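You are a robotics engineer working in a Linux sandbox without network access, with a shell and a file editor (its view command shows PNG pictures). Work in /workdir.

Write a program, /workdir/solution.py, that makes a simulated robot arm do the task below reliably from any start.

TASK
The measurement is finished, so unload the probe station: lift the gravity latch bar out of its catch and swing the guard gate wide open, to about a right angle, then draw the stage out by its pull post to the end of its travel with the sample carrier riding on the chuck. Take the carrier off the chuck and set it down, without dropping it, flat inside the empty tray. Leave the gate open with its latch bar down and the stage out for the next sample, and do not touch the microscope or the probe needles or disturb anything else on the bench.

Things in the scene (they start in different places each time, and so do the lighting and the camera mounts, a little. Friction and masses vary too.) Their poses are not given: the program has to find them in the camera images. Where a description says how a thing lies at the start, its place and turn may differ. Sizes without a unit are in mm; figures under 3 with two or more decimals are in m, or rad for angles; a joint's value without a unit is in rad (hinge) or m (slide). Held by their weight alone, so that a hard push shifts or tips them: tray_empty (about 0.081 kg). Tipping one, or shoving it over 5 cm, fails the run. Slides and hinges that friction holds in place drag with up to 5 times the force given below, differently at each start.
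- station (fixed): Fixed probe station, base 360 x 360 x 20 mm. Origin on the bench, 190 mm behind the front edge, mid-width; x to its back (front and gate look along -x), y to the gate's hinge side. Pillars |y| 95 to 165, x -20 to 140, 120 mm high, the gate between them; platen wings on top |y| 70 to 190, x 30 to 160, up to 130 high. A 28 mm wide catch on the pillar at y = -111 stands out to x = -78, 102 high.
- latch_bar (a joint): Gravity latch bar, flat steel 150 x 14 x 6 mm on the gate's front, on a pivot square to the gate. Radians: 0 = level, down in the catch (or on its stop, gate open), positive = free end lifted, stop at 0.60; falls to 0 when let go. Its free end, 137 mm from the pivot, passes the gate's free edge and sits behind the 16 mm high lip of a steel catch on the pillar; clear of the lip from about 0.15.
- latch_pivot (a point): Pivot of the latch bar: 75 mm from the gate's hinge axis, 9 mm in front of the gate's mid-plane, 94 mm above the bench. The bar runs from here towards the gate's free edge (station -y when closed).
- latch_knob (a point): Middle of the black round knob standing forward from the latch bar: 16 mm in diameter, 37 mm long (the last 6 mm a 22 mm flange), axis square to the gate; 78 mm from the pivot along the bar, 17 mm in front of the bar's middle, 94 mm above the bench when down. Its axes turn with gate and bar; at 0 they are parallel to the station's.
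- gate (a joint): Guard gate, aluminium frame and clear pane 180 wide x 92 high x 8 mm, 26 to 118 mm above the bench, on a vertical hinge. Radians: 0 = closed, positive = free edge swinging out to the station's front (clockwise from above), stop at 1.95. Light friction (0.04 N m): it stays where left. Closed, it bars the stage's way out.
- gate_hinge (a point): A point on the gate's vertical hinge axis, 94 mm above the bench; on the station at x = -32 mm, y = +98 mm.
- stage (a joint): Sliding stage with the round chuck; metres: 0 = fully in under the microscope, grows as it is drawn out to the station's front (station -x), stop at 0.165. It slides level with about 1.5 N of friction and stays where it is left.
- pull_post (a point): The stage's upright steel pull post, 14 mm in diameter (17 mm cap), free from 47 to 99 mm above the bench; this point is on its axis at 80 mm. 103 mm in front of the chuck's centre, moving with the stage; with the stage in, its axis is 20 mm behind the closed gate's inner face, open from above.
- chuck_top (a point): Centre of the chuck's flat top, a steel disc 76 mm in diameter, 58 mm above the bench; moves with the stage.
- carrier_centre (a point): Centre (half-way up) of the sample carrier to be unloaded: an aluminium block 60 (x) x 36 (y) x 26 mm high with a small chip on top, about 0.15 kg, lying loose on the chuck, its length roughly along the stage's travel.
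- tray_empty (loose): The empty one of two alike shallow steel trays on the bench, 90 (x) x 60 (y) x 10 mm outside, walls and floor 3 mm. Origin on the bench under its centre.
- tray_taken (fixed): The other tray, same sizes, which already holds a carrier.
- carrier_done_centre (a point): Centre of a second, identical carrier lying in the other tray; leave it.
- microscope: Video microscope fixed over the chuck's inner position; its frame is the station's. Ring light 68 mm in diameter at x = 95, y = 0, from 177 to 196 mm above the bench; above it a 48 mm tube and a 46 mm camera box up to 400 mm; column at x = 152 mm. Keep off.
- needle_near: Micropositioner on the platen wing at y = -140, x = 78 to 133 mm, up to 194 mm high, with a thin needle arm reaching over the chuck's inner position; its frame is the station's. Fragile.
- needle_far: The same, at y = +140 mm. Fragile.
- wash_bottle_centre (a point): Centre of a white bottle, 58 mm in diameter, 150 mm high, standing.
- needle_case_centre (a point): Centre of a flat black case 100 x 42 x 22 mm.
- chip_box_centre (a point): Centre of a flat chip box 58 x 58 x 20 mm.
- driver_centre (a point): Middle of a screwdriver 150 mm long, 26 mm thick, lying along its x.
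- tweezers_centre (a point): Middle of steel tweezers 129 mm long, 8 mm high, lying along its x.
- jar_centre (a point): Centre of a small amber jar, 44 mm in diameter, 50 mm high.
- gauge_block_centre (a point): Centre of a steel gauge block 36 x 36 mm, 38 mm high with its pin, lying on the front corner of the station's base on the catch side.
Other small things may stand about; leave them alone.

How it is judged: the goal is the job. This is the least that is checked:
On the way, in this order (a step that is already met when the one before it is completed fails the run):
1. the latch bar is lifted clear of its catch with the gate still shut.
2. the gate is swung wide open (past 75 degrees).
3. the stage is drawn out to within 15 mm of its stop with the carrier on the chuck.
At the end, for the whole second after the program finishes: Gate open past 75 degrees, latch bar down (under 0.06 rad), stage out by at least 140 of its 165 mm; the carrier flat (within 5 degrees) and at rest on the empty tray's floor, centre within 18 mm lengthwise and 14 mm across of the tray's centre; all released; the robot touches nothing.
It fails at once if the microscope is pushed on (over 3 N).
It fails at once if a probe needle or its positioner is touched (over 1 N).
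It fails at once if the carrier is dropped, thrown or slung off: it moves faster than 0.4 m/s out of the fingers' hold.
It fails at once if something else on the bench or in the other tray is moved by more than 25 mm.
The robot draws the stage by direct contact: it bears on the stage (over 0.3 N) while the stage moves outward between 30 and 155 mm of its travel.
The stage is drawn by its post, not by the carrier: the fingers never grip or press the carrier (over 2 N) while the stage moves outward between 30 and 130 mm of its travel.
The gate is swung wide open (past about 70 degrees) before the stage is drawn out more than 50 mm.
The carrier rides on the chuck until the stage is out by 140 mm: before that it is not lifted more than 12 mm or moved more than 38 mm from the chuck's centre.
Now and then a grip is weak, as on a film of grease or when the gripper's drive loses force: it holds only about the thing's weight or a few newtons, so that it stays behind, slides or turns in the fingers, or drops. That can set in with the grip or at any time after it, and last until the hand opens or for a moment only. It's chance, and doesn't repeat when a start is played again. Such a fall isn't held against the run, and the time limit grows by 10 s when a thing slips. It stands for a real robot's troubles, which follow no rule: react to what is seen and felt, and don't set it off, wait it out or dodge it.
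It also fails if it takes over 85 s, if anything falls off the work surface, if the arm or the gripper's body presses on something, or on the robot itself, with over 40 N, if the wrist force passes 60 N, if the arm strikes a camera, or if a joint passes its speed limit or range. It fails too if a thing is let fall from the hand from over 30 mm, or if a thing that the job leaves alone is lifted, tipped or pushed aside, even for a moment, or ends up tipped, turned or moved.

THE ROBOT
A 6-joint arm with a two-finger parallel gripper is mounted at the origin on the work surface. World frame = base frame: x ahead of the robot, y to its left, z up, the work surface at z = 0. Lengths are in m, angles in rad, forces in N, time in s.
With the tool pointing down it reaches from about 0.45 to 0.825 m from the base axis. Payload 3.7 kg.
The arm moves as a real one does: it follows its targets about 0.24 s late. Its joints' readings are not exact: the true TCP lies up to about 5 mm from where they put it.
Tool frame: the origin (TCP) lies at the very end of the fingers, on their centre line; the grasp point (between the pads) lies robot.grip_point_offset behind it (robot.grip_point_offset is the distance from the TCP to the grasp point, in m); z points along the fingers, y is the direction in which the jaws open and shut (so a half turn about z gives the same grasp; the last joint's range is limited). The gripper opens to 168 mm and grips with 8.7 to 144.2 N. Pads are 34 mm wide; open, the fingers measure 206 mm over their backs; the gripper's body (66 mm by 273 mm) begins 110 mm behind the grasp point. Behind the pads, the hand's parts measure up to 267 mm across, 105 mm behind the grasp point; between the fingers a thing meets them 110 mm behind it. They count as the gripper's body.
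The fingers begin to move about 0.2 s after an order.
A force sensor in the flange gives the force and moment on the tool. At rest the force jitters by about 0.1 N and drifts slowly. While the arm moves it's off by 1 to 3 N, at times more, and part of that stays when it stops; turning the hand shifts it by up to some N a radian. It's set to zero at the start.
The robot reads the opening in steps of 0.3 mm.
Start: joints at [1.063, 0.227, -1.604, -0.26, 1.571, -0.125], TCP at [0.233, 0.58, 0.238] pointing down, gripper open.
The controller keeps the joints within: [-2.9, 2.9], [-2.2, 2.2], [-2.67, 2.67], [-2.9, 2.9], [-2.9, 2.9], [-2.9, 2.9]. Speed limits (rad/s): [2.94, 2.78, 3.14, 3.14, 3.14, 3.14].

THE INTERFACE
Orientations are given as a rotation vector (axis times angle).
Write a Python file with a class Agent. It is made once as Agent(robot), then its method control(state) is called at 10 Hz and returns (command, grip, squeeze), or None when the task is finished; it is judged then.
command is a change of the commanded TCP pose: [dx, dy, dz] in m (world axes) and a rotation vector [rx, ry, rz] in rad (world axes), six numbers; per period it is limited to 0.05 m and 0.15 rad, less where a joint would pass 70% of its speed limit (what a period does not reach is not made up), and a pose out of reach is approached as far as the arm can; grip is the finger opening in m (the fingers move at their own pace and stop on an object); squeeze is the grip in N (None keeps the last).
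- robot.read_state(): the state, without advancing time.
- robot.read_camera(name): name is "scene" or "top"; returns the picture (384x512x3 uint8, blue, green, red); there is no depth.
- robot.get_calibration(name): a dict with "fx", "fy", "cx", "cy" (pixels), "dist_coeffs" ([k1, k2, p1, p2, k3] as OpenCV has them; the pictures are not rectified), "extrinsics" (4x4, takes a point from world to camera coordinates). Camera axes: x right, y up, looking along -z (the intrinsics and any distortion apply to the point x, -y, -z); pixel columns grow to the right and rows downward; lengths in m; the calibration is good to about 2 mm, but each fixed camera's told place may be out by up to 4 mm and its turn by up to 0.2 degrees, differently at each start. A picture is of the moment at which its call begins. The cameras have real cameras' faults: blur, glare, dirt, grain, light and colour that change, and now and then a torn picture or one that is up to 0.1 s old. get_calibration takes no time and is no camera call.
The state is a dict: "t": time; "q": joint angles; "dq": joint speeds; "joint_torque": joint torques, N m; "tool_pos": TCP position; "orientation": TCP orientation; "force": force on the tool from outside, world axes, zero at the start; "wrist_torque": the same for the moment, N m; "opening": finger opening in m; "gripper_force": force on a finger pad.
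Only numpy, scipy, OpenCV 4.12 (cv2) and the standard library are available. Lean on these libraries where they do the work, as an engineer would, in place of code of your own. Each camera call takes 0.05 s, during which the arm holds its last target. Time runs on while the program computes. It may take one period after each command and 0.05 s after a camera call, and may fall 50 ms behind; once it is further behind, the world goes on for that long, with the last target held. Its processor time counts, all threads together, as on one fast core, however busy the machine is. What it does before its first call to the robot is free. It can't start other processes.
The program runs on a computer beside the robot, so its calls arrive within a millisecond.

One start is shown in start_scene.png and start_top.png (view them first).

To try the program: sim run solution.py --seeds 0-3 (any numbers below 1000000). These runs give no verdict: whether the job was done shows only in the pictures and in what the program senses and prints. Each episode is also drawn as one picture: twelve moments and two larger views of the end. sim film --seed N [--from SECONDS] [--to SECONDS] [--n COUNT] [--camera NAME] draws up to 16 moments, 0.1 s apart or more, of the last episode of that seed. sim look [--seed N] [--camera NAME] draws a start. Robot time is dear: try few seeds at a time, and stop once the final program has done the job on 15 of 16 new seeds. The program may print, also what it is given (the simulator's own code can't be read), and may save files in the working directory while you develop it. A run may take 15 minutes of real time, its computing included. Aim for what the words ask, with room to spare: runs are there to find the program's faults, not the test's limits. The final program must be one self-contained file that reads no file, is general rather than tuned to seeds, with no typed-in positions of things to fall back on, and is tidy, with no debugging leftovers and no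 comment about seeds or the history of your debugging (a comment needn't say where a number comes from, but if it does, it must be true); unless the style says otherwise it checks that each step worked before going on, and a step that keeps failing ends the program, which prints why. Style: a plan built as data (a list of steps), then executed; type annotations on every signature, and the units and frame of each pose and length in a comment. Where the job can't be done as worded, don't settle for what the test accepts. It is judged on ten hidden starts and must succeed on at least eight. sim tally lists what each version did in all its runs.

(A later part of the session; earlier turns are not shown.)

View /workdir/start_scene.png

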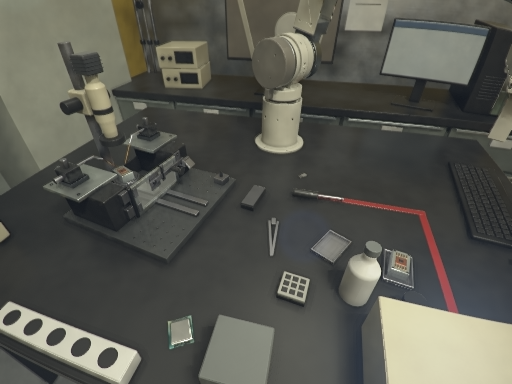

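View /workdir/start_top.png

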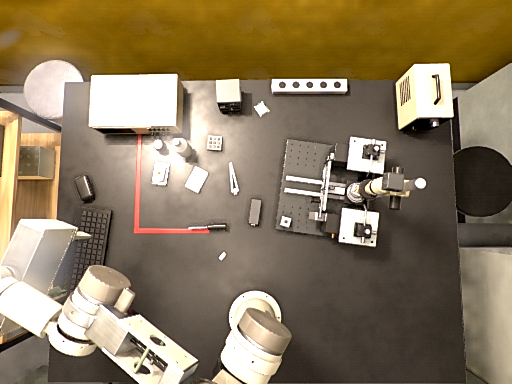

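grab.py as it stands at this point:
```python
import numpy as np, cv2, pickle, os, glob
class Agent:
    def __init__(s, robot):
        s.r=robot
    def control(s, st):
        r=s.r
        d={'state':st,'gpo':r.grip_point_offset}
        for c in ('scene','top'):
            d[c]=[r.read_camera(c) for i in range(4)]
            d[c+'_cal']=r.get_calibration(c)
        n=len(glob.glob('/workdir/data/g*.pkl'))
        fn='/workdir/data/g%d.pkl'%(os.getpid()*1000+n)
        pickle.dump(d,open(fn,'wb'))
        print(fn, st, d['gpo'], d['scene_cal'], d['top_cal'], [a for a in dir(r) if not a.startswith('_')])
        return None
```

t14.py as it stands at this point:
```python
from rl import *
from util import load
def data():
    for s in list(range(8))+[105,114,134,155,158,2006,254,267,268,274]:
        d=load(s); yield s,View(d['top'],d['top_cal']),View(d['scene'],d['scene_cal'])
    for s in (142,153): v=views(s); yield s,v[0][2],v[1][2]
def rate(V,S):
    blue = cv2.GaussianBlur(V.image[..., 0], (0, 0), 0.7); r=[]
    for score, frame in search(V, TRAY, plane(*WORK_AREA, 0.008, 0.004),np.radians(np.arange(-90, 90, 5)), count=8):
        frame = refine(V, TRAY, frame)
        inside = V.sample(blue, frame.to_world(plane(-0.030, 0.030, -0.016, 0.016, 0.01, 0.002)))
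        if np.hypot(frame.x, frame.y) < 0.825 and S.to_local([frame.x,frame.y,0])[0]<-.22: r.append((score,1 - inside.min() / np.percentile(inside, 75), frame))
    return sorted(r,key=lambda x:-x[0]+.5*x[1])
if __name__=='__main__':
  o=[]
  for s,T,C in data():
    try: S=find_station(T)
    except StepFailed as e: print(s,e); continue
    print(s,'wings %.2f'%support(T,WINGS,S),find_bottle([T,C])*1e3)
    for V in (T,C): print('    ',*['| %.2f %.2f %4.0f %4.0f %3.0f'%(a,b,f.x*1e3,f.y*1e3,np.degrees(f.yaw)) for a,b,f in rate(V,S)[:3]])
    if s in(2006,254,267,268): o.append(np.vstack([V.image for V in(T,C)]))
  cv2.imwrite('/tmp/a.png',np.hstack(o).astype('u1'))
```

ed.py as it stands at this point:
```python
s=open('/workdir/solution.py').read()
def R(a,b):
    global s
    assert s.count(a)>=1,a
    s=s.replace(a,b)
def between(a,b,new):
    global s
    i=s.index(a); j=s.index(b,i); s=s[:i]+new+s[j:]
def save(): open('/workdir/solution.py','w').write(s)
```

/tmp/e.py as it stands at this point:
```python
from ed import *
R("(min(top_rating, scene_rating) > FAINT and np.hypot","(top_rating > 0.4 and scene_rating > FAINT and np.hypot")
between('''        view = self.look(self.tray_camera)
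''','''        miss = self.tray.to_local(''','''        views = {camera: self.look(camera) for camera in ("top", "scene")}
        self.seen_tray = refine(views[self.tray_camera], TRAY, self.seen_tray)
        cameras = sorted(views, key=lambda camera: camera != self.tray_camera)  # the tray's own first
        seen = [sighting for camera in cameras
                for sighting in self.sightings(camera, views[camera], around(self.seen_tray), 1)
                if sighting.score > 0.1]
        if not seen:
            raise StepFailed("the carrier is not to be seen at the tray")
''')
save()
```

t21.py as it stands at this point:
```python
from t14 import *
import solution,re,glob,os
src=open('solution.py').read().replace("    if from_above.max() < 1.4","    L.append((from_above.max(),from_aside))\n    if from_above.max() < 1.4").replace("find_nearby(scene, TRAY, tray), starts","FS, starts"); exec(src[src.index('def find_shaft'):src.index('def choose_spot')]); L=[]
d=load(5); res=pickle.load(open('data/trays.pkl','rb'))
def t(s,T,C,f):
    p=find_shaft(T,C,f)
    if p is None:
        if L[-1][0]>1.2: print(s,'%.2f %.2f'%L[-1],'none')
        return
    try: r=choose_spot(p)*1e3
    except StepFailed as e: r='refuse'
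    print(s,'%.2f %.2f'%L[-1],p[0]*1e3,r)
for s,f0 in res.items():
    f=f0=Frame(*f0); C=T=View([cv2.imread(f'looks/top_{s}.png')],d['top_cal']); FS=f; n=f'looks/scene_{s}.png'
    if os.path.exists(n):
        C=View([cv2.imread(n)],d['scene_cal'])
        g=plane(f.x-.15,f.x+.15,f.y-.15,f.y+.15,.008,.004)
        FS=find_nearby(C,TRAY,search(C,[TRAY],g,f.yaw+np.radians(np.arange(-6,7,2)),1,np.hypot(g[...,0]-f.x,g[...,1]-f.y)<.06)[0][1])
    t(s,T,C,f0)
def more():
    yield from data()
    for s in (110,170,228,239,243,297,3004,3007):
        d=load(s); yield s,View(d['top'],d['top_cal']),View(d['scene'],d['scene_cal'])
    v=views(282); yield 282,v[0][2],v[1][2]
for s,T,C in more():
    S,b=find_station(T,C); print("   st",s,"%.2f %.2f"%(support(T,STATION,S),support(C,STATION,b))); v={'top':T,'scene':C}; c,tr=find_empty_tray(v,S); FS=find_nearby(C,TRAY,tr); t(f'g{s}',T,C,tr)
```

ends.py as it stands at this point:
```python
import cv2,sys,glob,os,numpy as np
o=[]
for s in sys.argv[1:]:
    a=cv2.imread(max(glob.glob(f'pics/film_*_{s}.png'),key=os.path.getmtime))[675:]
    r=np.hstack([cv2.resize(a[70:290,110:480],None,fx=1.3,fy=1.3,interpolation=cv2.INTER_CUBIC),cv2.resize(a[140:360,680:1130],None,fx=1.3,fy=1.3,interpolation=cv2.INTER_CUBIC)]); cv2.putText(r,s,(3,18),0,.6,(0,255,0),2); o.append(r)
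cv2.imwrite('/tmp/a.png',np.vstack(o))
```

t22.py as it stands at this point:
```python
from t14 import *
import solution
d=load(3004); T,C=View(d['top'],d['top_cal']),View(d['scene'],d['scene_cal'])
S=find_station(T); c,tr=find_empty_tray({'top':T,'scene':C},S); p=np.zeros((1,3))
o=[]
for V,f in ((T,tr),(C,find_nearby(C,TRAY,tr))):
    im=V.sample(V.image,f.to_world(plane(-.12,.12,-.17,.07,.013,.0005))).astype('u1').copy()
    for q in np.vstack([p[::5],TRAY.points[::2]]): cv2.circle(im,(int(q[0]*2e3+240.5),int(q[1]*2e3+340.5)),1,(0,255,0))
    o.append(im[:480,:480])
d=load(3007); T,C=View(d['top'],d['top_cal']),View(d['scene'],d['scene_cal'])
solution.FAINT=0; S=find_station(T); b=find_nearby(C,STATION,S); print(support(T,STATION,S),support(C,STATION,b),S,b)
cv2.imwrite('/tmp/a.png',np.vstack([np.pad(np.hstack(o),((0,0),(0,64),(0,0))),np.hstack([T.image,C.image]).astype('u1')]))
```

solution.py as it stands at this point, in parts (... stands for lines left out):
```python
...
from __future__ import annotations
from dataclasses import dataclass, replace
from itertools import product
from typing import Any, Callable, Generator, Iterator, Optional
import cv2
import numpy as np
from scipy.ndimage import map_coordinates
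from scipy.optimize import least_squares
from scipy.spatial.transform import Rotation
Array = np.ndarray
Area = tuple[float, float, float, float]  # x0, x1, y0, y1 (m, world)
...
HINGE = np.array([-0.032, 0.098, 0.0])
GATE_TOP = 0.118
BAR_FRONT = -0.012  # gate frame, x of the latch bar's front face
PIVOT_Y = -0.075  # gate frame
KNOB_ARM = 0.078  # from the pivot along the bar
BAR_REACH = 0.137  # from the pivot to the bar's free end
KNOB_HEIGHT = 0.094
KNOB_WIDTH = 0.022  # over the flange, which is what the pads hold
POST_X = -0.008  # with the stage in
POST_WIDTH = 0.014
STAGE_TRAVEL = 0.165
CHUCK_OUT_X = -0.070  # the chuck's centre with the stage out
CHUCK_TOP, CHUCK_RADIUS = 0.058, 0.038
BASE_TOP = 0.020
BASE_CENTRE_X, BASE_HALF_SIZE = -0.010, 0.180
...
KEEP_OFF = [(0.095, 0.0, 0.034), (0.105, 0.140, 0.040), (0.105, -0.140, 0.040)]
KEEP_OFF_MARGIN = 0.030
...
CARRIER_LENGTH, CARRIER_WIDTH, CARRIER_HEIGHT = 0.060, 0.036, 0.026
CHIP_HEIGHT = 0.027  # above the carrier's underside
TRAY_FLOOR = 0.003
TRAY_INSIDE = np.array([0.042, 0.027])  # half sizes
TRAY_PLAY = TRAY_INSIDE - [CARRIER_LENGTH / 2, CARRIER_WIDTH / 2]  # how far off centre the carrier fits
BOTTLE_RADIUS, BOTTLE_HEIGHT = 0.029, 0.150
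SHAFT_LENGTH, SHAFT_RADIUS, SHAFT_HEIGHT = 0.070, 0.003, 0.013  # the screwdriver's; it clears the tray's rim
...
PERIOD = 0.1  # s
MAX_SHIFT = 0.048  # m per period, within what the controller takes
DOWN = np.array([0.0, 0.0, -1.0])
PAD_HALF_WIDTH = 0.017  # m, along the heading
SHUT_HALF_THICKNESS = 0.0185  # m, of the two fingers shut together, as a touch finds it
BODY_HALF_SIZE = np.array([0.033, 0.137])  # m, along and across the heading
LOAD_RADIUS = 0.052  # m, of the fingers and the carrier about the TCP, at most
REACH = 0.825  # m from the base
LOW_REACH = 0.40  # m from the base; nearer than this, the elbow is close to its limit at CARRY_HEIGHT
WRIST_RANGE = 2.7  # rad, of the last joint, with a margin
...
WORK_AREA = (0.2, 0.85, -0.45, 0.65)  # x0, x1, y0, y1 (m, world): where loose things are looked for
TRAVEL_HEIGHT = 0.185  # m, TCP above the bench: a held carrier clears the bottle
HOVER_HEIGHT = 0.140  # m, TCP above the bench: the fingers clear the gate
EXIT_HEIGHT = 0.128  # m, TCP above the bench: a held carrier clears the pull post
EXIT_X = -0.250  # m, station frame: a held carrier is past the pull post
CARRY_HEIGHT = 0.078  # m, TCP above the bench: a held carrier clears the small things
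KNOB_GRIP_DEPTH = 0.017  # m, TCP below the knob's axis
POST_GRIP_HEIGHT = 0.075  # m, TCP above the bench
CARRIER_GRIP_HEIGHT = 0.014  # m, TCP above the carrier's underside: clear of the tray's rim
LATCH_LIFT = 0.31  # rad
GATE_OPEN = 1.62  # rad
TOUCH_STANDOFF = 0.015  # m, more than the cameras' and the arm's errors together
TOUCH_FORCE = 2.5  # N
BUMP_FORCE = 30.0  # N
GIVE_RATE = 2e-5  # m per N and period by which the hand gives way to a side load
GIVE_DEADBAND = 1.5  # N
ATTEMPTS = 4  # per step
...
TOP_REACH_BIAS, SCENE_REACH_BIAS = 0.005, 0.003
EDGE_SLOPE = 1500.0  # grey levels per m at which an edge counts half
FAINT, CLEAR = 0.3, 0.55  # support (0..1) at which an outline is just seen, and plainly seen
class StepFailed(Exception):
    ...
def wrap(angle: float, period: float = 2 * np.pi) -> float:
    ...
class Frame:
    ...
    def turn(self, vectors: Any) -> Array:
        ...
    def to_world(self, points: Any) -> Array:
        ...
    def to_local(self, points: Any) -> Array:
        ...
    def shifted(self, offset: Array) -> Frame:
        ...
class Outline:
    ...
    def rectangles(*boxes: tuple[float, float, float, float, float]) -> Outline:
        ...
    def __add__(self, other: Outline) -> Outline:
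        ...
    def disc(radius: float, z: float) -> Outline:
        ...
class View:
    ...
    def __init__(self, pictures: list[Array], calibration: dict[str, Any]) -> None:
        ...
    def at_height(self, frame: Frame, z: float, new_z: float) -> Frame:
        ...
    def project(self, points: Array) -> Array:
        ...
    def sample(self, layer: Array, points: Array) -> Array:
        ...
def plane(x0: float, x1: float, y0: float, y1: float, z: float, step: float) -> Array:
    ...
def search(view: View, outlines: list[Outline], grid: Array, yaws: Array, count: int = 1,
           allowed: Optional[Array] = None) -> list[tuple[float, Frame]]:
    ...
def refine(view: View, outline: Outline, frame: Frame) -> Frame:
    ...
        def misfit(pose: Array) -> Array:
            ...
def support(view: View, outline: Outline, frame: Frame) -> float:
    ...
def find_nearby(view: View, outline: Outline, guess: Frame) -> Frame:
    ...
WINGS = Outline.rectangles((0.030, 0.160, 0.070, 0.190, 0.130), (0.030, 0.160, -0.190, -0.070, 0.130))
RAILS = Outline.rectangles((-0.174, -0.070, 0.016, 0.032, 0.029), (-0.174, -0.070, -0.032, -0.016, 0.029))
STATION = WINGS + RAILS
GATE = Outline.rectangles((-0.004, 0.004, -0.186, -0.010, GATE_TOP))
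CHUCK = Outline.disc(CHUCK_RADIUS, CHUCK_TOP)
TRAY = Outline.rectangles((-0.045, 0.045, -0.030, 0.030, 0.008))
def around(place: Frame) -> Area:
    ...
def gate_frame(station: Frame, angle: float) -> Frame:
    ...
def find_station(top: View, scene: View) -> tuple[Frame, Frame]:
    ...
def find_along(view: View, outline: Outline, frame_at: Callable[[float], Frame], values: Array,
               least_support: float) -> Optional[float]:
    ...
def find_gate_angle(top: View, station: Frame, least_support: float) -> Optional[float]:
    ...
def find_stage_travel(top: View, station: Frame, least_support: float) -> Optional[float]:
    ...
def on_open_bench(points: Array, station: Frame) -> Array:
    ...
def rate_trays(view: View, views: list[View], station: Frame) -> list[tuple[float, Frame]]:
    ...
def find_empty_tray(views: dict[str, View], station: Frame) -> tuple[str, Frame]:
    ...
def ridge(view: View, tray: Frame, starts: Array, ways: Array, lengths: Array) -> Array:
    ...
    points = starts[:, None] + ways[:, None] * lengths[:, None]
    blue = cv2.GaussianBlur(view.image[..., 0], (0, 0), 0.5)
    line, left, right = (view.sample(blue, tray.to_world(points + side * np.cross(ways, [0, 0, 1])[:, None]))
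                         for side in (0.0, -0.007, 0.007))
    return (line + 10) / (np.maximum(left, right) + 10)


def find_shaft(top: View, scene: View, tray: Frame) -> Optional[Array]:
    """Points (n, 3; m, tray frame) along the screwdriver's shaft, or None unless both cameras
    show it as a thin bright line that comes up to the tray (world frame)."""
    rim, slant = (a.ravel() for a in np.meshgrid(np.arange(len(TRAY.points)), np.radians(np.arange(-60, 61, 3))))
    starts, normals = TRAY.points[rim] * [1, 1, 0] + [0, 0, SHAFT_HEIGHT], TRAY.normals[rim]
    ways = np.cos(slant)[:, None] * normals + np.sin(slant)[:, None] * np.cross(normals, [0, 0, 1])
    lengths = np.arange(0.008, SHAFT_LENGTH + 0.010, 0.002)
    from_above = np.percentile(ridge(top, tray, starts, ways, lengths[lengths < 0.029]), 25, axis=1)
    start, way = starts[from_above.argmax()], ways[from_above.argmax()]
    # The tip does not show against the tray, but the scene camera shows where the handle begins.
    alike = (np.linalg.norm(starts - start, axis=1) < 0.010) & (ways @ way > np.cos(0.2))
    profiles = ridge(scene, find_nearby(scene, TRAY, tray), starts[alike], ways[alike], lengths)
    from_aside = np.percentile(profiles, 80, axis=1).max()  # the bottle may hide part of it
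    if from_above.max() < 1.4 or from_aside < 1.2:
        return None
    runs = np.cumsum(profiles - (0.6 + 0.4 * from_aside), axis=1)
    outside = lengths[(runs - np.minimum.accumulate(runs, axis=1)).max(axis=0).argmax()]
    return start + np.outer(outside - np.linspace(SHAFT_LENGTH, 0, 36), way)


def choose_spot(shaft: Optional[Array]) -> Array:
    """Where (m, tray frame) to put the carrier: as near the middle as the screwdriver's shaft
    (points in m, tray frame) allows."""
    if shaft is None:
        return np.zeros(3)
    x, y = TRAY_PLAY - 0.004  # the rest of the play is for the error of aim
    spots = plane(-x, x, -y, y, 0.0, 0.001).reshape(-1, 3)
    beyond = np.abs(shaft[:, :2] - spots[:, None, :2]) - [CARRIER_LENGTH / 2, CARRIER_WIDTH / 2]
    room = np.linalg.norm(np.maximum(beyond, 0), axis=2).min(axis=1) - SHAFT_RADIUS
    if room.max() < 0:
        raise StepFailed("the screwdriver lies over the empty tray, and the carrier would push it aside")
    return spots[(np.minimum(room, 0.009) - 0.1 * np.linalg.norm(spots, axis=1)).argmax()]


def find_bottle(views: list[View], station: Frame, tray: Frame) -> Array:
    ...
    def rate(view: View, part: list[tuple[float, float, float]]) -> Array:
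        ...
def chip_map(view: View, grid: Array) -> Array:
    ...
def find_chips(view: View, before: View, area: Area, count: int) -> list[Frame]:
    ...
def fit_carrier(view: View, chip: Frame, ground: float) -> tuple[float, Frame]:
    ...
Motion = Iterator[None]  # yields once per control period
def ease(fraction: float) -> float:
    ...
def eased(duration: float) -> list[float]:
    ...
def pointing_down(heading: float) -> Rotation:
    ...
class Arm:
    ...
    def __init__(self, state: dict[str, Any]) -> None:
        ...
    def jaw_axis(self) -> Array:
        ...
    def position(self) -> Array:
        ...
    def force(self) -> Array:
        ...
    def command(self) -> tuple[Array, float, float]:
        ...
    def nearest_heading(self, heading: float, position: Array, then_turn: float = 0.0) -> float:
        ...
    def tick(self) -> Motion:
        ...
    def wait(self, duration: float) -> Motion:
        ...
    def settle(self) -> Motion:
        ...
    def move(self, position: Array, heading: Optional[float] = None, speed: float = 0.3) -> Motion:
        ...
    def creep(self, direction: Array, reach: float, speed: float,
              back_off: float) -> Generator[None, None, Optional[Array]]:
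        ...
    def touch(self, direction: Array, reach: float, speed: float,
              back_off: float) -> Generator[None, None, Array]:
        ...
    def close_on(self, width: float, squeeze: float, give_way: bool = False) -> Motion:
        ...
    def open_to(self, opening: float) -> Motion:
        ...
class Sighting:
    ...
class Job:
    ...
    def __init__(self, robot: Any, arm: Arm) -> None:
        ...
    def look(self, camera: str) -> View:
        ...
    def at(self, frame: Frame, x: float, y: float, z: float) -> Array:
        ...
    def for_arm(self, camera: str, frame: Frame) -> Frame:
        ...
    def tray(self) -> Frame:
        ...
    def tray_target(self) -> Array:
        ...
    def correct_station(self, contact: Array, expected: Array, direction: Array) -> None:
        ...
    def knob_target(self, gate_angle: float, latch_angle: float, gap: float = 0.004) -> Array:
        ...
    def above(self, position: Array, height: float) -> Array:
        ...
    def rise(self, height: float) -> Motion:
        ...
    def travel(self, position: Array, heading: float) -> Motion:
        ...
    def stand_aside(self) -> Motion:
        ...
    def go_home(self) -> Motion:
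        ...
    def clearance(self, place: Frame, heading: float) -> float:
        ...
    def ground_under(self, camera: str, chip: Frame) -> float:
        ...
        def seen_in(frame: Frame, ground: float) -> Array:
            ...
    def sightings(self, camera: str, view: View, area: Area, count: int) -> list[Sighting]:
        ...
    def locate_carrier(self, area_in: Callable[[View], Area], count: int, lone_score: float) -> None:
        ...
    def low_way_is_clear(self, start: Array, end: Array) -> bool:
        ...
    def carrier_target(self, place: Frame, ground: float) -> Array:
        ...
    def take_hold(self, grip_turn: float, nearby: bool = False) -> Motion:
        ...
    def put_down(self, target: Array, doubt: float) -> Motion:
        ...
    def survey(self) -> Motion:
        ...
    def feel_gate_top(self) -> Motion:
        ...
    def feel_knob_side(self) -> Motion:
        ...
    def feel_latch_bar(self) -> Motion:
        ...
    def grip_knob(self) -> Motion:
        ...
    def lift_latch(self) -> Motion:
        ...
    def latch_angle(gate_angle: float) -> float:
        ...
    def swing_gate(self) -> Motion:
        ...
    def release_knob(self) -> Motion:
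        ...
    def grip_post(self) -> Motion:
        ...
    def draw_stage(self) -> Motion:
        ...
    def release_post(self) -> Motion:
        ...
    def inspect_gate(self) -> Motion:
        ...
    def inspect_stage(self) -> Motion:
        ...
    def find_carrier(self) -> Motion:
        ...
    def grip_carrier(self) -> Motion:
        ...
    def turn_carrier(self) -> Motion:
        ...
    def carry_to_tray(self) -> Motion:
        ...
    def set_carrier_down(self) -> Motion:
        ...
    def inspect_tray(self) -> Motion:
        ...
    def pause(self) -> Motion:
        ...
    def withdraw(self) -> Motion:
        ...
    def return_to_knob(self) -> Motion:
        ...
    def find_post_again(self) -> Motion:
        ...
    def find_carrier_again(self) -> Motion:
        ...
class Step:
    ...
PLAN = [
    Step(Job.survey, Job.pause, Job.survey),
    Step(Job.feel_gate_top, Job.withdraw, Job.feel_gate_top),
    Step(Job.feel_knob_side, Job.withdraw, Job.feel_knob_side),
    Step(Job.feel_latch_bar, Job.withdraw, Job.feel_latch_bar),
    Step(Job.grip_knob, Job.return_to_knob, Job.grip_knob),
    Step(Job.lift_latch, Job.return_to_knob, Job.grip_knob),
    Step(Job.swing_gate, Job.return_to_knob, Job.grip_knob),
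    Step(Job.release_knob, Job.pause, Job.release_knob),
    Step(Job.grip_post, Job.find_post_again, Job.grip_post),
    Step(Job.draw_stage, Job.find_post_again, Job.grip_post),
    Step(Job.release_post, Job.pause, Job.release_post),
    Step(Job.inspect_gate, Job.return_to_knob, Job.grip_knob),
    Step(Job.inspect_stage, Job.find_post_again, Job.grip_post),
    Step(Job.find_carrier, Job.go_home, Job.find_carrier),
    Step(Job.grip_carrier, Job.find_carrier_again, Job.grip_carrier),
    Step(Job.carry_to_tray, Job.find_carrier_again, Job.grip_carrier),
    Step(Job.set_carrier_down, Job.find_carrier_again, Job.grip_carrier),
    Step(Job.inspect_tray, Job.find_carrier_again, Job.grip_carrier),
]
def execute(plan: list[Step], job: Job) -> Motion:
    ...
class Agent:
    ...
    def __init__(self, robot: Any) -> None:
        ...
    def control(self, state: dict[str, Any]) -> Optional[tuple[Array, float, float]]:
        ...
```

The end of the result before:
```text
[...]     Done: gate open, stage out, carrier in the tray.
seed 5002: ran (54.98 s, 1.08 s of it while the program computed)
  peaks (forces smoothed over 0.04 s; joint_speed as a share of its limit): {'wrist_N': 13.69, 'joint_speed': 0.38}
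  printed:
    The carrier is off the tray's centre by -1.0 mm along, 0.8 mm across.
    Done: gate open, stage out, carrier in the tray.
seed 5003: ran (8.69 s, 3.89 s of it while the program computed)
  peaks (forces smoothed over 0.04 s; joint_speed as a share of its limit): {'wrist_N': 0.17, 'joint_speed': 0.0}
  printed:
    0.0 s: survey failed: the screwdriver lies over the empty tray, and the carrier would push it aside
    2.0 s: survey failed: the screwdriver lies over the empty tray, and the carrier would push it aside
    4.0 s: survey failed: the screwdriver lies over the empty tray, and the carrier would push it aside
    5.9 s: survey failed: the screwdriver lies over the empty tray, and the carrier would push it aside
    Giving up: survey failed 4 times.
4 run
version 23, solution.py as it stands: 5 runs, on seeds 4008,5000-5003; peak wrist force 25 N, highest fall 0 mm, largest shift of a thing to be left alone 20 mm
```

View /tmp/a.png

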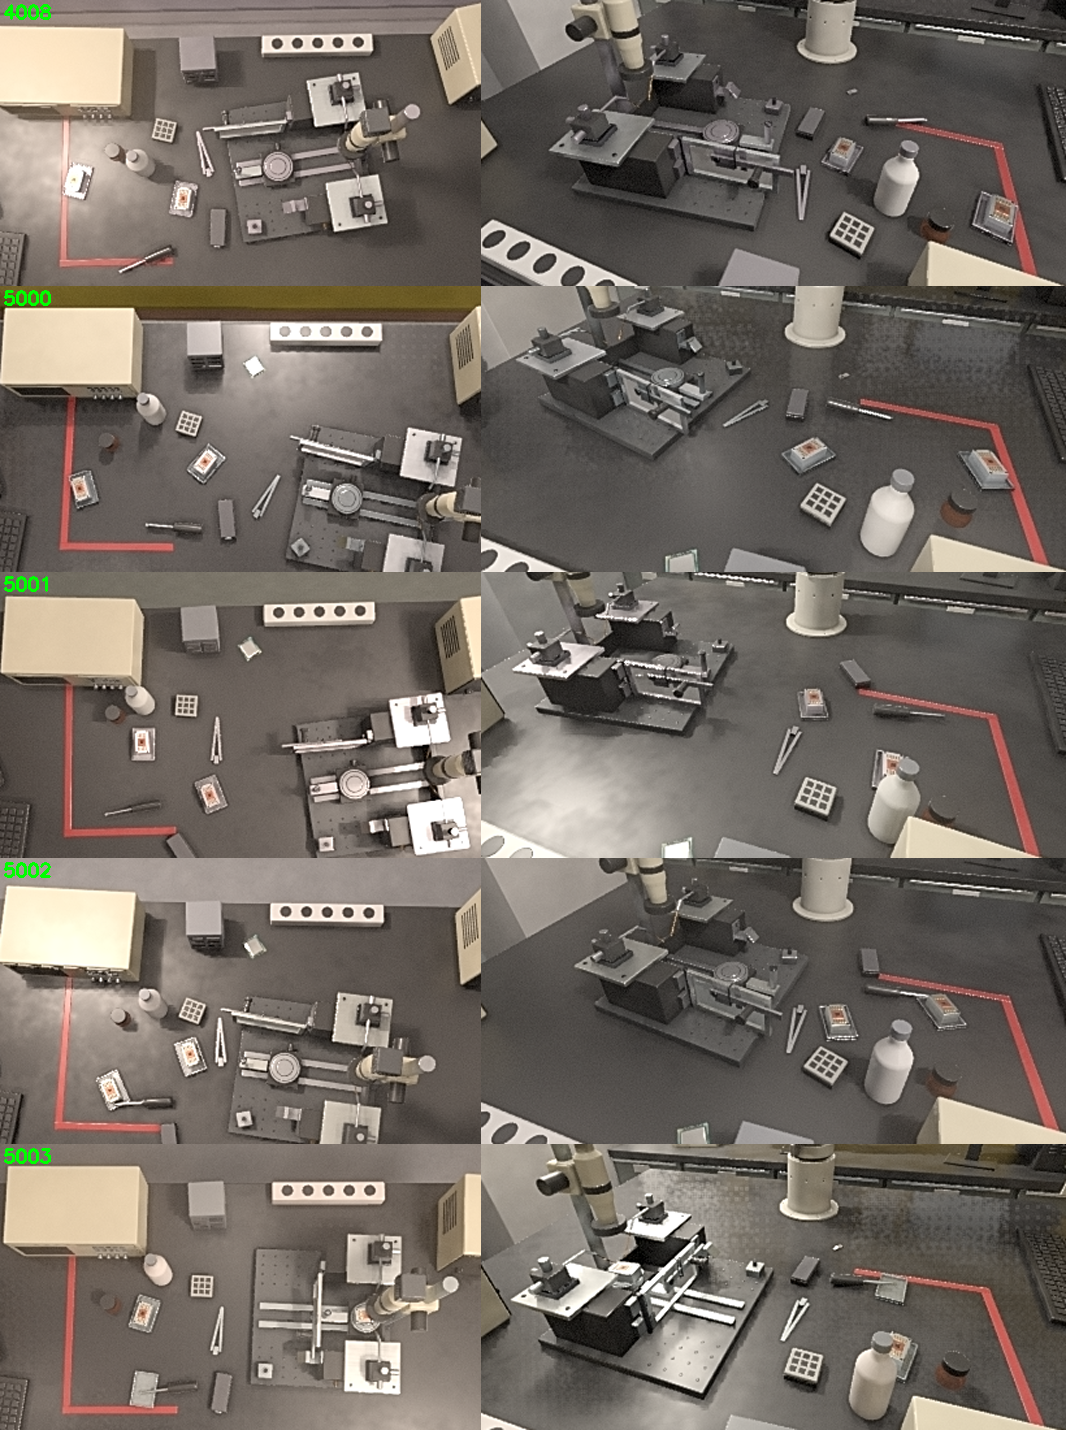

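```bash
cd /workdir && sim run grab.py --seeds 5002 >/dev/null; mv data/g*.pkl data/s5002.pkl; cat > t22.py <<'EOF'
from t14 import *
src=open('solution.py').read().replace("    if from_above.max() < 1.4","    print(from_above.max(),from_aside,start,way*100)\n    if from_above.max() < 1.4"); exec(src[src.index('def find_shaft'):src.index('def choose_spot')])
d=load(5002); T,C=View(d['top'],d['top_cal']),View(d['scene'],d['scene_cal'])
S,_=find_station(T,C); c,tr=find_empty_tray({'top':T,'scene':C},S); p=find_shaft(T,C,tr)
if p is None: p=np.zeros((1,3))
else: print(p[0]*1e3,choose_spot(p)*1e3)
o=[]
for V,f in ((T,tr),(C,find_nearby(C,TRAY,tr))):
    im=V.sample(V.image,f.to_world(plane(-.16,.08,-.17,.07,.013,.0005))).astype('u1').copy()
    for q in np.vstack([p[::5],TRAY.points[::2]]): cv2.circle(im,(int(q[0]*2e3+320.5),int(q[1]*2e3+340.5)),1,(0,255,0))
    o.append(im[:480,:480])
cv2.imwrite('/tmp/a.png',np.hstack(o))
EOF
python3 t22.py
```

View /tmp/a.png

```text
1.3831027 1.9379481 [-0. -0.  0.] [-58.8 -80.9   0. ]
```

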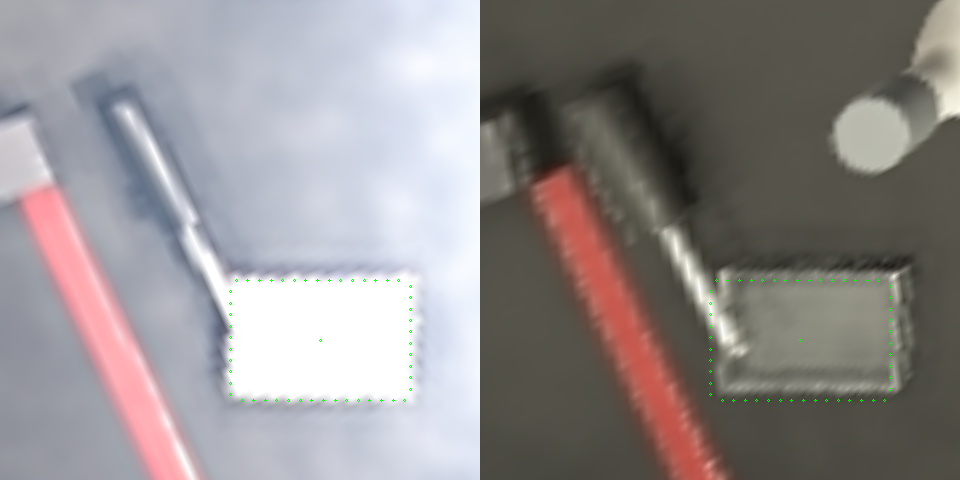

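```bash
cd /workdir && cat > /tmp/e.py <<'EOF'
from ed import *
R("if from_above.max() < 1.4 or from_aside < 1.2:","if min(from_above.max(), from_aside) < 1.2 or max(from_above.max(), from_aside) < 1.45:")
save()
EOF
PYTHONPATH=. python3 /tmp/e.py; for s in 160 202 212 217 221 246 263 273 298; do p=$(sim look --seed $s --camera scene | grep -o '/workdir/[^ ]*png'); cp $p looks/scene_$s.png; done
sed -i 's/"    if from_above.max() < 1.4"/"    if min(from_above"/; s/\\n    if from_above.max() < 1.4"/\\n    if min(from_above"/; s/3004,3007)/3004,3007,4008,5002)/' t21.py; python3 t21.py | grep -v '  st'
```

```text
100 1.22 1.04 none
123 1.21 1.00 none
153 1.38 1.69 [ -1.1 -22.7  13. ] [-0.  5.  0.]
160 1.21 1.01 none
193 1.82 1.60 [ 31.3 -18.6  13. ] [-8.  5.  0.]
202 1.21 1.05 none
206 1.61 1.46 [-38.    2.1  13. ] [ 4. -0.  0.]
212 1.29 1.08 none
217 1.45 1.03 none
220 2.14 1.19 none
221 1.31 1.11 none
246 1.28 1.10 none
259 2.21 1.73 [-11.7 -35.8  13. ] [-0. -0.  0.]
263 1.24 1.11 none
273 1.25 1.01 none
275 2.70 1.52 [-12.6 -22.   13. ] [-0.  5.  0.]
278 2.27 1.43 [-29.5  -1.   13. ] [8. 5. 0.]
282 2.21 1.43 [ 2.3  9.9 13. ] refuse
291 2.45 1.67 [-15.4 -11.7  13. ] refuse
296 2.30 1.87 [-13.1  -8.   13. ] refuse
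298 1.20 0.99 none
g6 2.02 1.23 [-38.3  -8.3  13. ] [ 4. -0.  0.]
g7 3.75 1.62 [ 41.5 -10.9  13. ] [-5.  3.  0.]
g153 1.30 1.69 [ -2.7 -26.3  13. ] [-0.  4.  0.]
g3004 3.83 1.49 [-14.7 -14.5  13. ] refuse
g5002 1.38 1.94 [-30.9  -4.9  13. ] [ 8. -0.  0.]
g282 2.18 1.45 [-6.9  9.1 13. ] refuse
```

```bash
cd /workdir && sim run solution.py --seeds 5002 | grep -v drawn; sim tally | tail -1; sim run solution.py --seeds 6000-6003 | grep -v drawn; sim tally | tail -1; python3 ends.py 5002 6000 6001 6002 6003
```

View /tmp/a.png

```text
seed 5002: ran (55.05 s, 1.05 s of it while the program computed)
  peaks (forces smoothed over 0.04 s; joint_speed as a share of its limit): {'wrist_N': 13.7, 'joint_speed': 0.38}
  printed:
    The carrier is off the tray's centre by 7.7 mm along, 2.3 mm across.
    Done: gate open, stage out, carrier in the tray.
1 run
version 24, solution.py as it stands: 1 runs, on seeds 5002; peak wrist force 14 N, highest fall 0 mm, largest shift of a thing to be left alone 0 mm
seed 6000: ran (54.76 s, 1.06 s of it while the program computed)
  peaks (forces smoothed over 0.04 s; joint_speed as a share of its limit): {'wrist_N': 13.47, 'joint_speed': 0.39}
  printed:
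    The carrier is off the tray's centre by 1.6 mm along, 3.1 mm across.
    Done: gate open, stage out, carrier in the tray.
seed 6001: ran (55.18 s, 1.07 s of it while the program computed)
  peaks (forces smoothed over 0.04 s; joint_speed as a share of its limit): {'wrist_N': 17.11, 'joint_speed': 0.38}
  printed:
    The carrier is off the tray's centre by -1.5 mm along, 3.5 mm across.
    Done: gate open, stage out, carrier in the tray.
seed 6002: ran (62.44 s, 1.14 s of it while the program computed)
  peaks (forces smoothed over 0.04 s; joint_speed as a share of its limit): {'wrist_N': 16.85, 'joint_speed': 0.41}
  printed:
    The carrier is off the tray's centre by 2.3 mm along, 1.0 mm across.
    Done: gate open, stage out, carrier in the tray.
seed 6003: ran (53.84 s, 1.04 s of it while the program computed)
  peaks (forces smoothed over 0.04 s; joint_speed as a share of its limit): {'wrist_N': 17.89, 'joint_speed': 0.45}
  printed:
    The carrier is off the tray's centre by -1.1 mm along, 1.5 mm across.
    Done: gate open, stage out, carrier in the tray.
4 run
version 24, solution.py as it stands: 5 runs, on seeds 5002,6000-6003; peak wrist force 18 N, highest fall 0 mm, largest shift of a thing to be left alone 0 mm
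```

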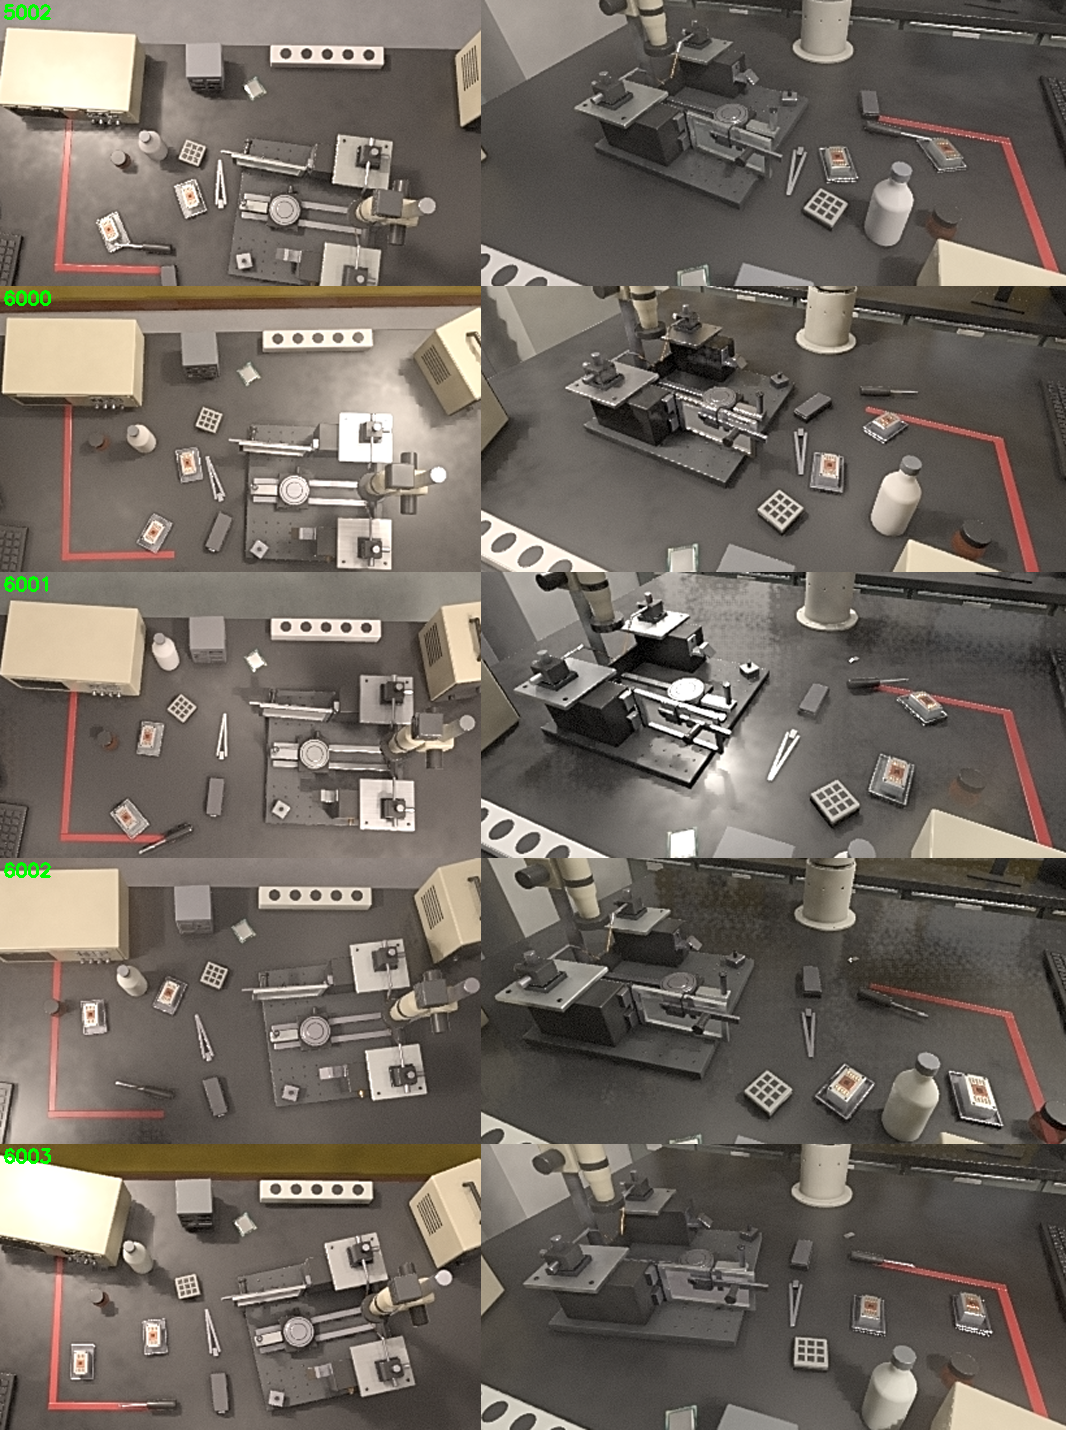

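```bash
cd /workdir && sim run solution.py --seeds 6004-6007 | grep -v drawn; sim tally | tail -1; python3 ends.py 6004 6005 6006 6007
```

View /tmp/a.png

```text
seed 6004: ran (54.28 s, 1.18 s of it while the program computed)
  peaks (forces smoothed over 0.04 s; joint_speed as a share of its limit): {'wrist_N': 24.17, 'joint_speed': 0.49}
  printed:
    The carrier is off the tray's centre by 0.0 mm along, -0.0 mm across.
    Done: gate open, stage out, carrier in the tray.
seed 6005: ran (55.38 s, 1.18 s of it while the program computed)
  peaks (forces smoothed over 0.04 s; joint_speed as a share of its limit): {'wrist_N': 15.74, 'joint_speed': 0.46}
  printed:
    The carrier is off the tray's centre by -1.9 mm along, -0.3 mm across.
    Done: gate open, stage out, carrier in the tray.
seed 6006: ran (57.07 s, 1.27 s of it while the program computed)
  peaks (forces smoothed over 0.04 s; joint_speed as a share of its limit): {'wrist_N': 22.76, 'joint_speed': 0.48}
  printed:
    The carrier is off the tray's centre by 4.9 mm along, 3.2 mm across.
    Done: gate open, stage out, carrier in the tray.
seed 6007: ran (54.56 s, 1.16 s of it while the program computed)
  peaks (forces smoothed over 0.04 s; joint_speed as a share of its limit): {'wrist_N': 14.04, 'joint_speed': 0.42}
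  printed:
    The carrier is off the tray's centre by -1.6 mm along, 0.4 mm across.
    Done: gate open, stage out, carrier in the tray.
4 run
version 24, solution.py as it stands: 9 runs, on seeds 5002,6000-6007; peak wrist force 24 N, highest fall 0 mm, largest shift of a thing to be left alone 0 mm
```

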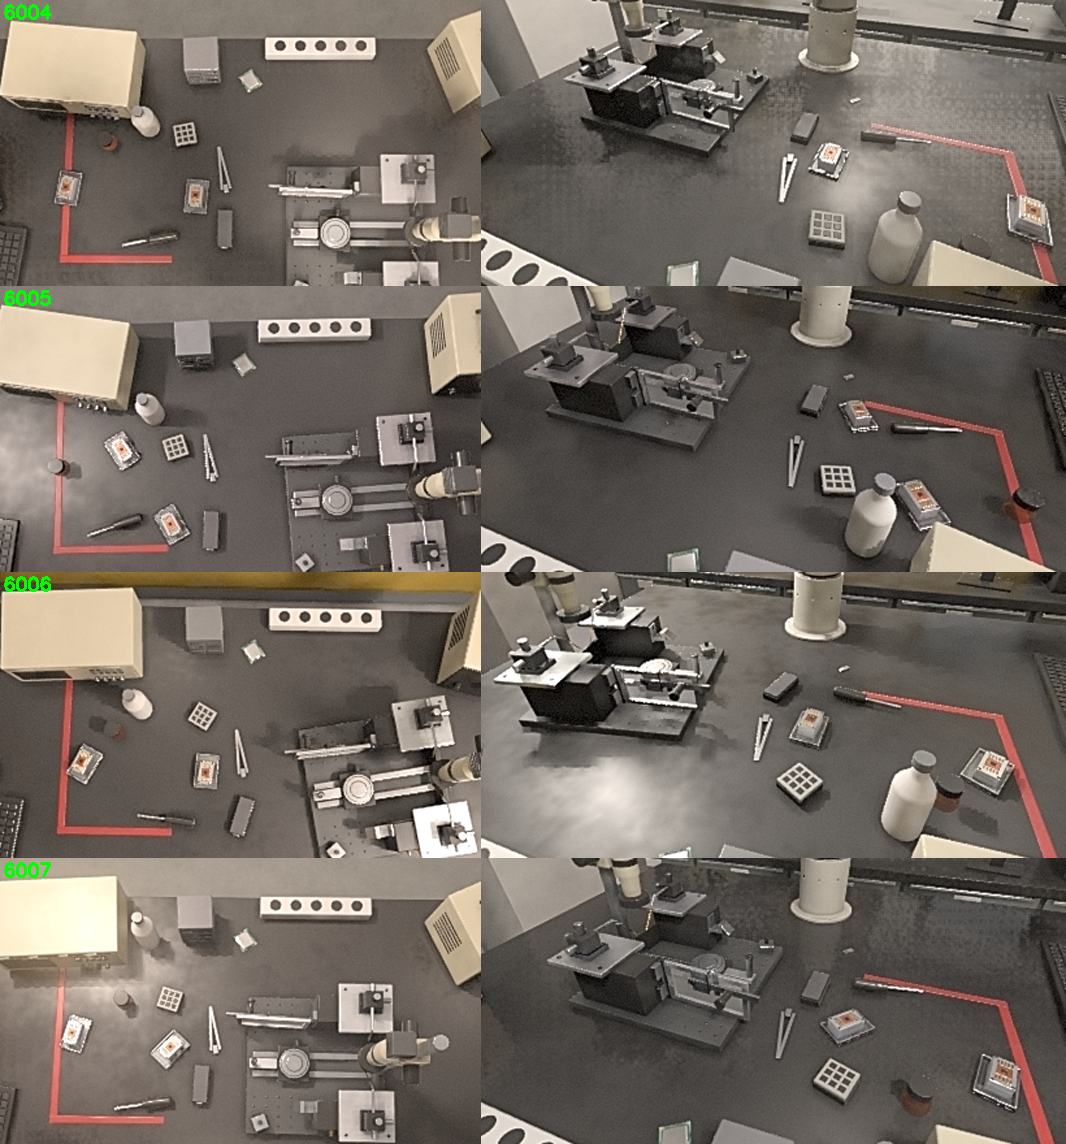

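```bash
cd /workdir && sim run solution.py --seeds 6008-6011 | grep -v drawn; sim tally | tail -1; python3 ends.py 6008 6009 6010 6011
```

View /tmp/a.png

```text
seed 6008: ran (54.3 s, 1.1 s of it while the program computed)
  peaks (forces smoothed over 0.04 s; joint_speed as a share of its limit): {'wrist_N': 24.99, 'joint_speed': 0.46}
  printed:
    The carrier is off the tray's centre by -0.2 mm along, 1.6 mm across.
    Done: gate open, stage out, carrier in the tray.
seed 6009: ran (55.63 s, 1.13 s of it while the program computed)
  peaks (forces smoothed over 0.04 s; joint_speed as a share of its limit): {'wrist_N': 16.86, 'joint_speed': 0.44}
  printed:
    The carrier is off the tray's centre by 2.4 mm along, 3.0 mm across.
    Done: gate open, stage out, carrier in the tray.
seed 6010: ran (54.08 s, 1.07 s of it while the program computed)
  peaks (forces smoothed over 0.04 s; joint_speed as a share of its limit): {'wrist_N': 25.21, 'joint_speed': 0.42}
  printed:
    The carrier is off the tray's centre by 0.3 mm along, 1.9 mm across.
    Done: gate open, stage out, carrier in the tray.
seed 6011: ran (66.24 s, 1.24 s of it while the program computed)
  peaks (forces smoothed over 0.04 s; joint_speed as a share of its limit): {'wrist_N': 16.27, 'joint_speed': 0.5}
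  printed:
    41.6 s: carry_to_tray failed: it slipped out of the fingers
    The carrier is off the tray's centre by 0.9 mm along, 2.0 mm across.
    Done: gate open, stage out, carrier in the tray.
4 run
version 24, solution.py as it stands: 13 runs, on seeds 5002,6000-6011; peak wrist force 25 N, highest fall 0 mm, largest shift of a thing to be left alone 0 mm
```

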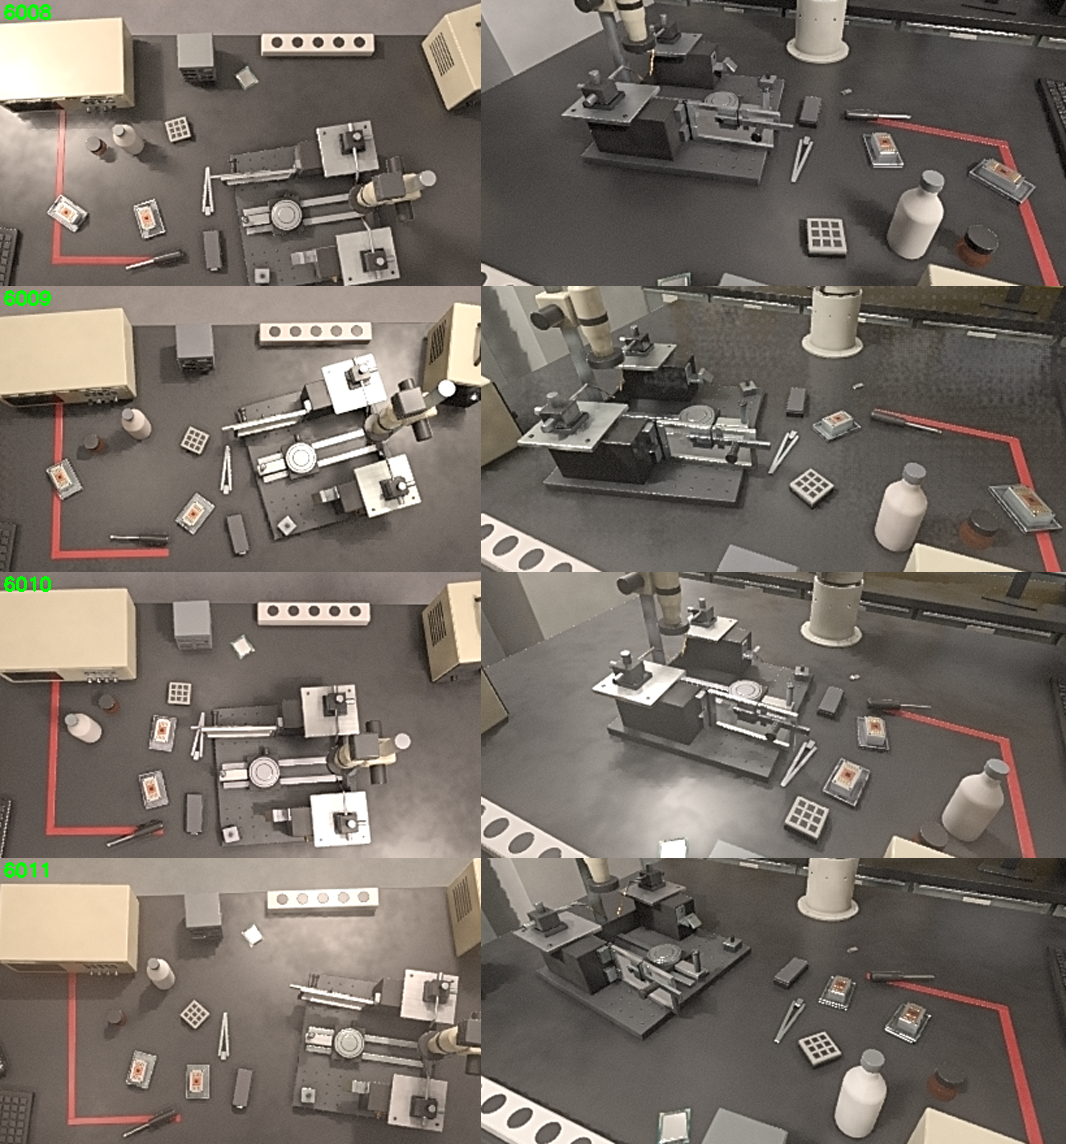

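```bash
cd /workdir && sim run solution.py --seeds 6012-6015 | grep -v drawn; sim tally | tail -10; python3 ends.py 6012 6013 6014 6015; awk 'length>120' solution.py; grep -niE 'seed|debug|todo' solution.py; wc -l solution.py
```

View /tmp/a.png

```text
seed 6012: ran (54.88 s, 1.07 s of it while the program computed)
  peaks (forces smoothed over 0.04 s; joint_speed as a share of its limit): {'wrist_N': 16.72, 'joint_speed': 0.4}
  printed:
    The carrier is off the tray's centre by 0.2 mm along, 3.6 mm across.
    Done: gate open, stage out, carrier in the tray.
seed 6013: ran (78.15 s, 1.25 s of it while the program computed)
  peaks (forces smoothed over 0.04 s; joint_speed as a share of its limit): {'wrist_N': 17.5, 'joint_speed': 0.38}
  printed:
    43.1 s: carry_to_tray failed: it slipped out of the fingers
    54.1 s: carry_to_tray failed: it slipped out of the fingers
    The carrier is off the tray's centre by 2.5 mm along, 1.1 mm across.
    Done: gate open, stage out, carrier in the tray.
seed 6014: ran (55.82 s, 1.12 s of it while the program computed)
  peaks (forces smoothed over 0.04 s; joint_speed as a share of its limit): {'wrist_N': 17.39, 'joint_speed': 0.39}
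  printed:
    The gate is not plainly seen; the hand held its knob until it was open.
    The carrier is off the tray's centre by 1.8 mm along, 4.2 mm across.
    Done: gate open, stage out, carrier in the tray.
seed 6015: ran (55.24 s, 1.14 s of it while the program computed)
  peaks (forces smoothed over 0.04 s; joint_speed as a share of its limit): {'wrist_N': 15.58, 'joint_speed': 0.46}
  printed:
    The carrier is off the tray's centre by 3.6 mm along, -0.8 mm across.
    Done: gate open, stage out, carrier in the tray.
4 run
version 15, dev.py: 1 runs, on seeds 4; peak wrist force 14 N, highest fall 1 mm, largest shift of a thing to be left alone 0 mm
version 16, solution.py: 10 runs, on seeds 2000-2009; peak wrist force 23 N, highest fall 0 mm, largest shift of a thing to be left alone 0 mm
version 17, dev.py: 3 runs, on seeds 239,268,282; peak wrist force 24 N, highest fall 0 mm, largest shift of a thing to be left alone 84 mm
version 18, solution.py: 3 runs, on seeds 278,282,291; peak wrist force 25 N, highest fall 2 mm, largest shift of a thing to be left alone 61 mm
version 19, solution.py: 10 runs, on seeds 275,278,3000-3007; peak wrist force 25 N, highest fall 2 mm, largest shift of a thing to be left alone 110 mm
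version 20, solution.py: 1 runs, on seeds 3004; peak wrist force 19 N, highest fall 0 mm, largest shift of a thing to be left alone 17 mm
version 21, solution.py: 12 runs, on seeds 4000-4011; peak wrist force 26 N, highest fall 0 mm, largest shift of a thing to be left alone 0 mm
version 22, solution.py: 1 runs, on seeds 4008; peak wrist force 16 N, highest fall 0 mm, largest shift of a thing to be left alone 0 mm
version 23, solution.py: 5 runs, on seeds 4008,5000-5003; peak wrist force 25 N, highest fall 0 mm, largest shift of a thing to be left alone 20 mm
version 24, solution.py as it stands: 17 runs, on seeds 5002,6000-6015; peak wrist force 25 N, highest fall 0 mm, largest shift of a thing to be left alone 0 mm
1180 solution.py
```

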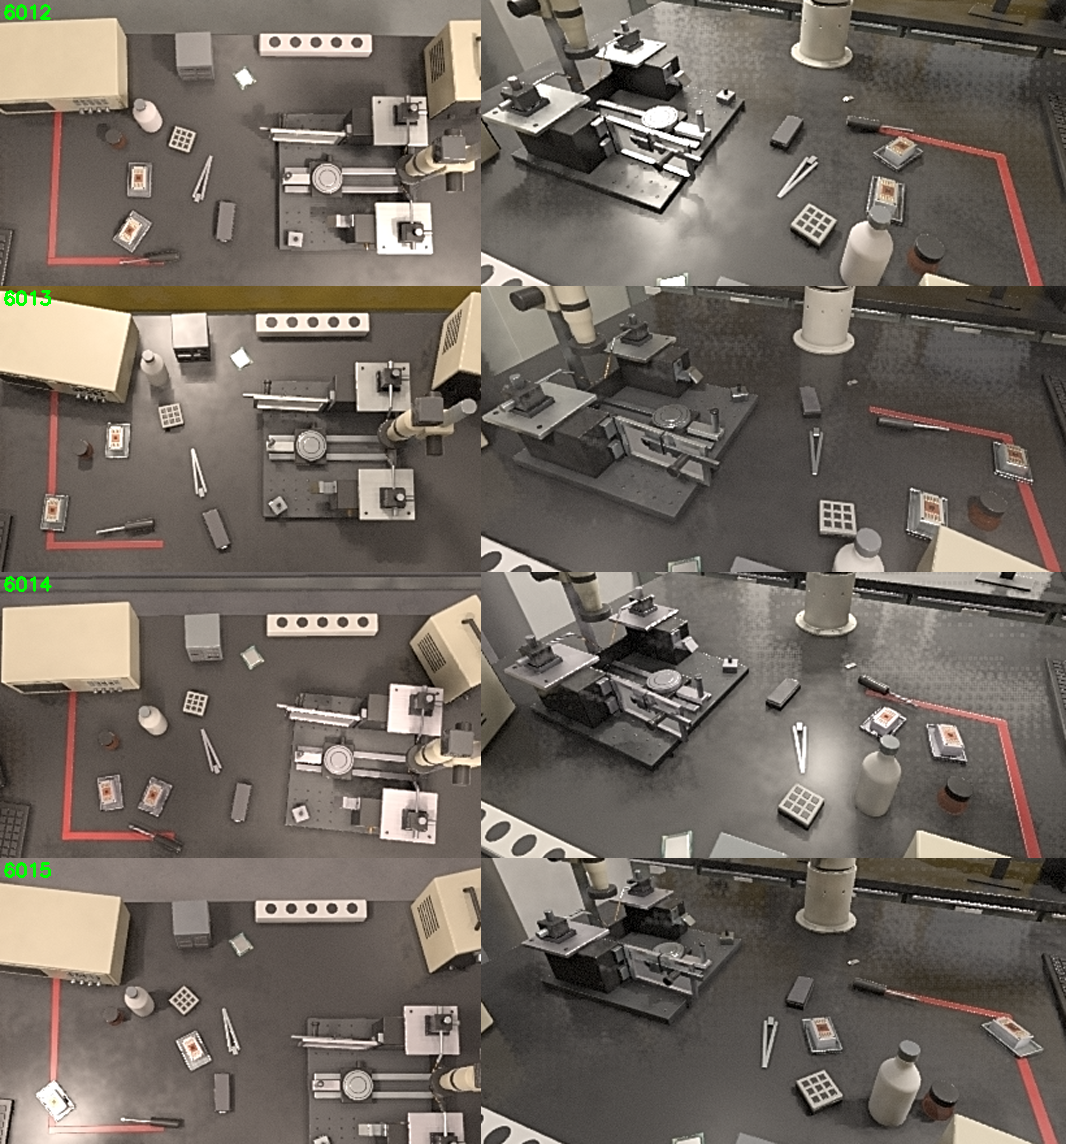

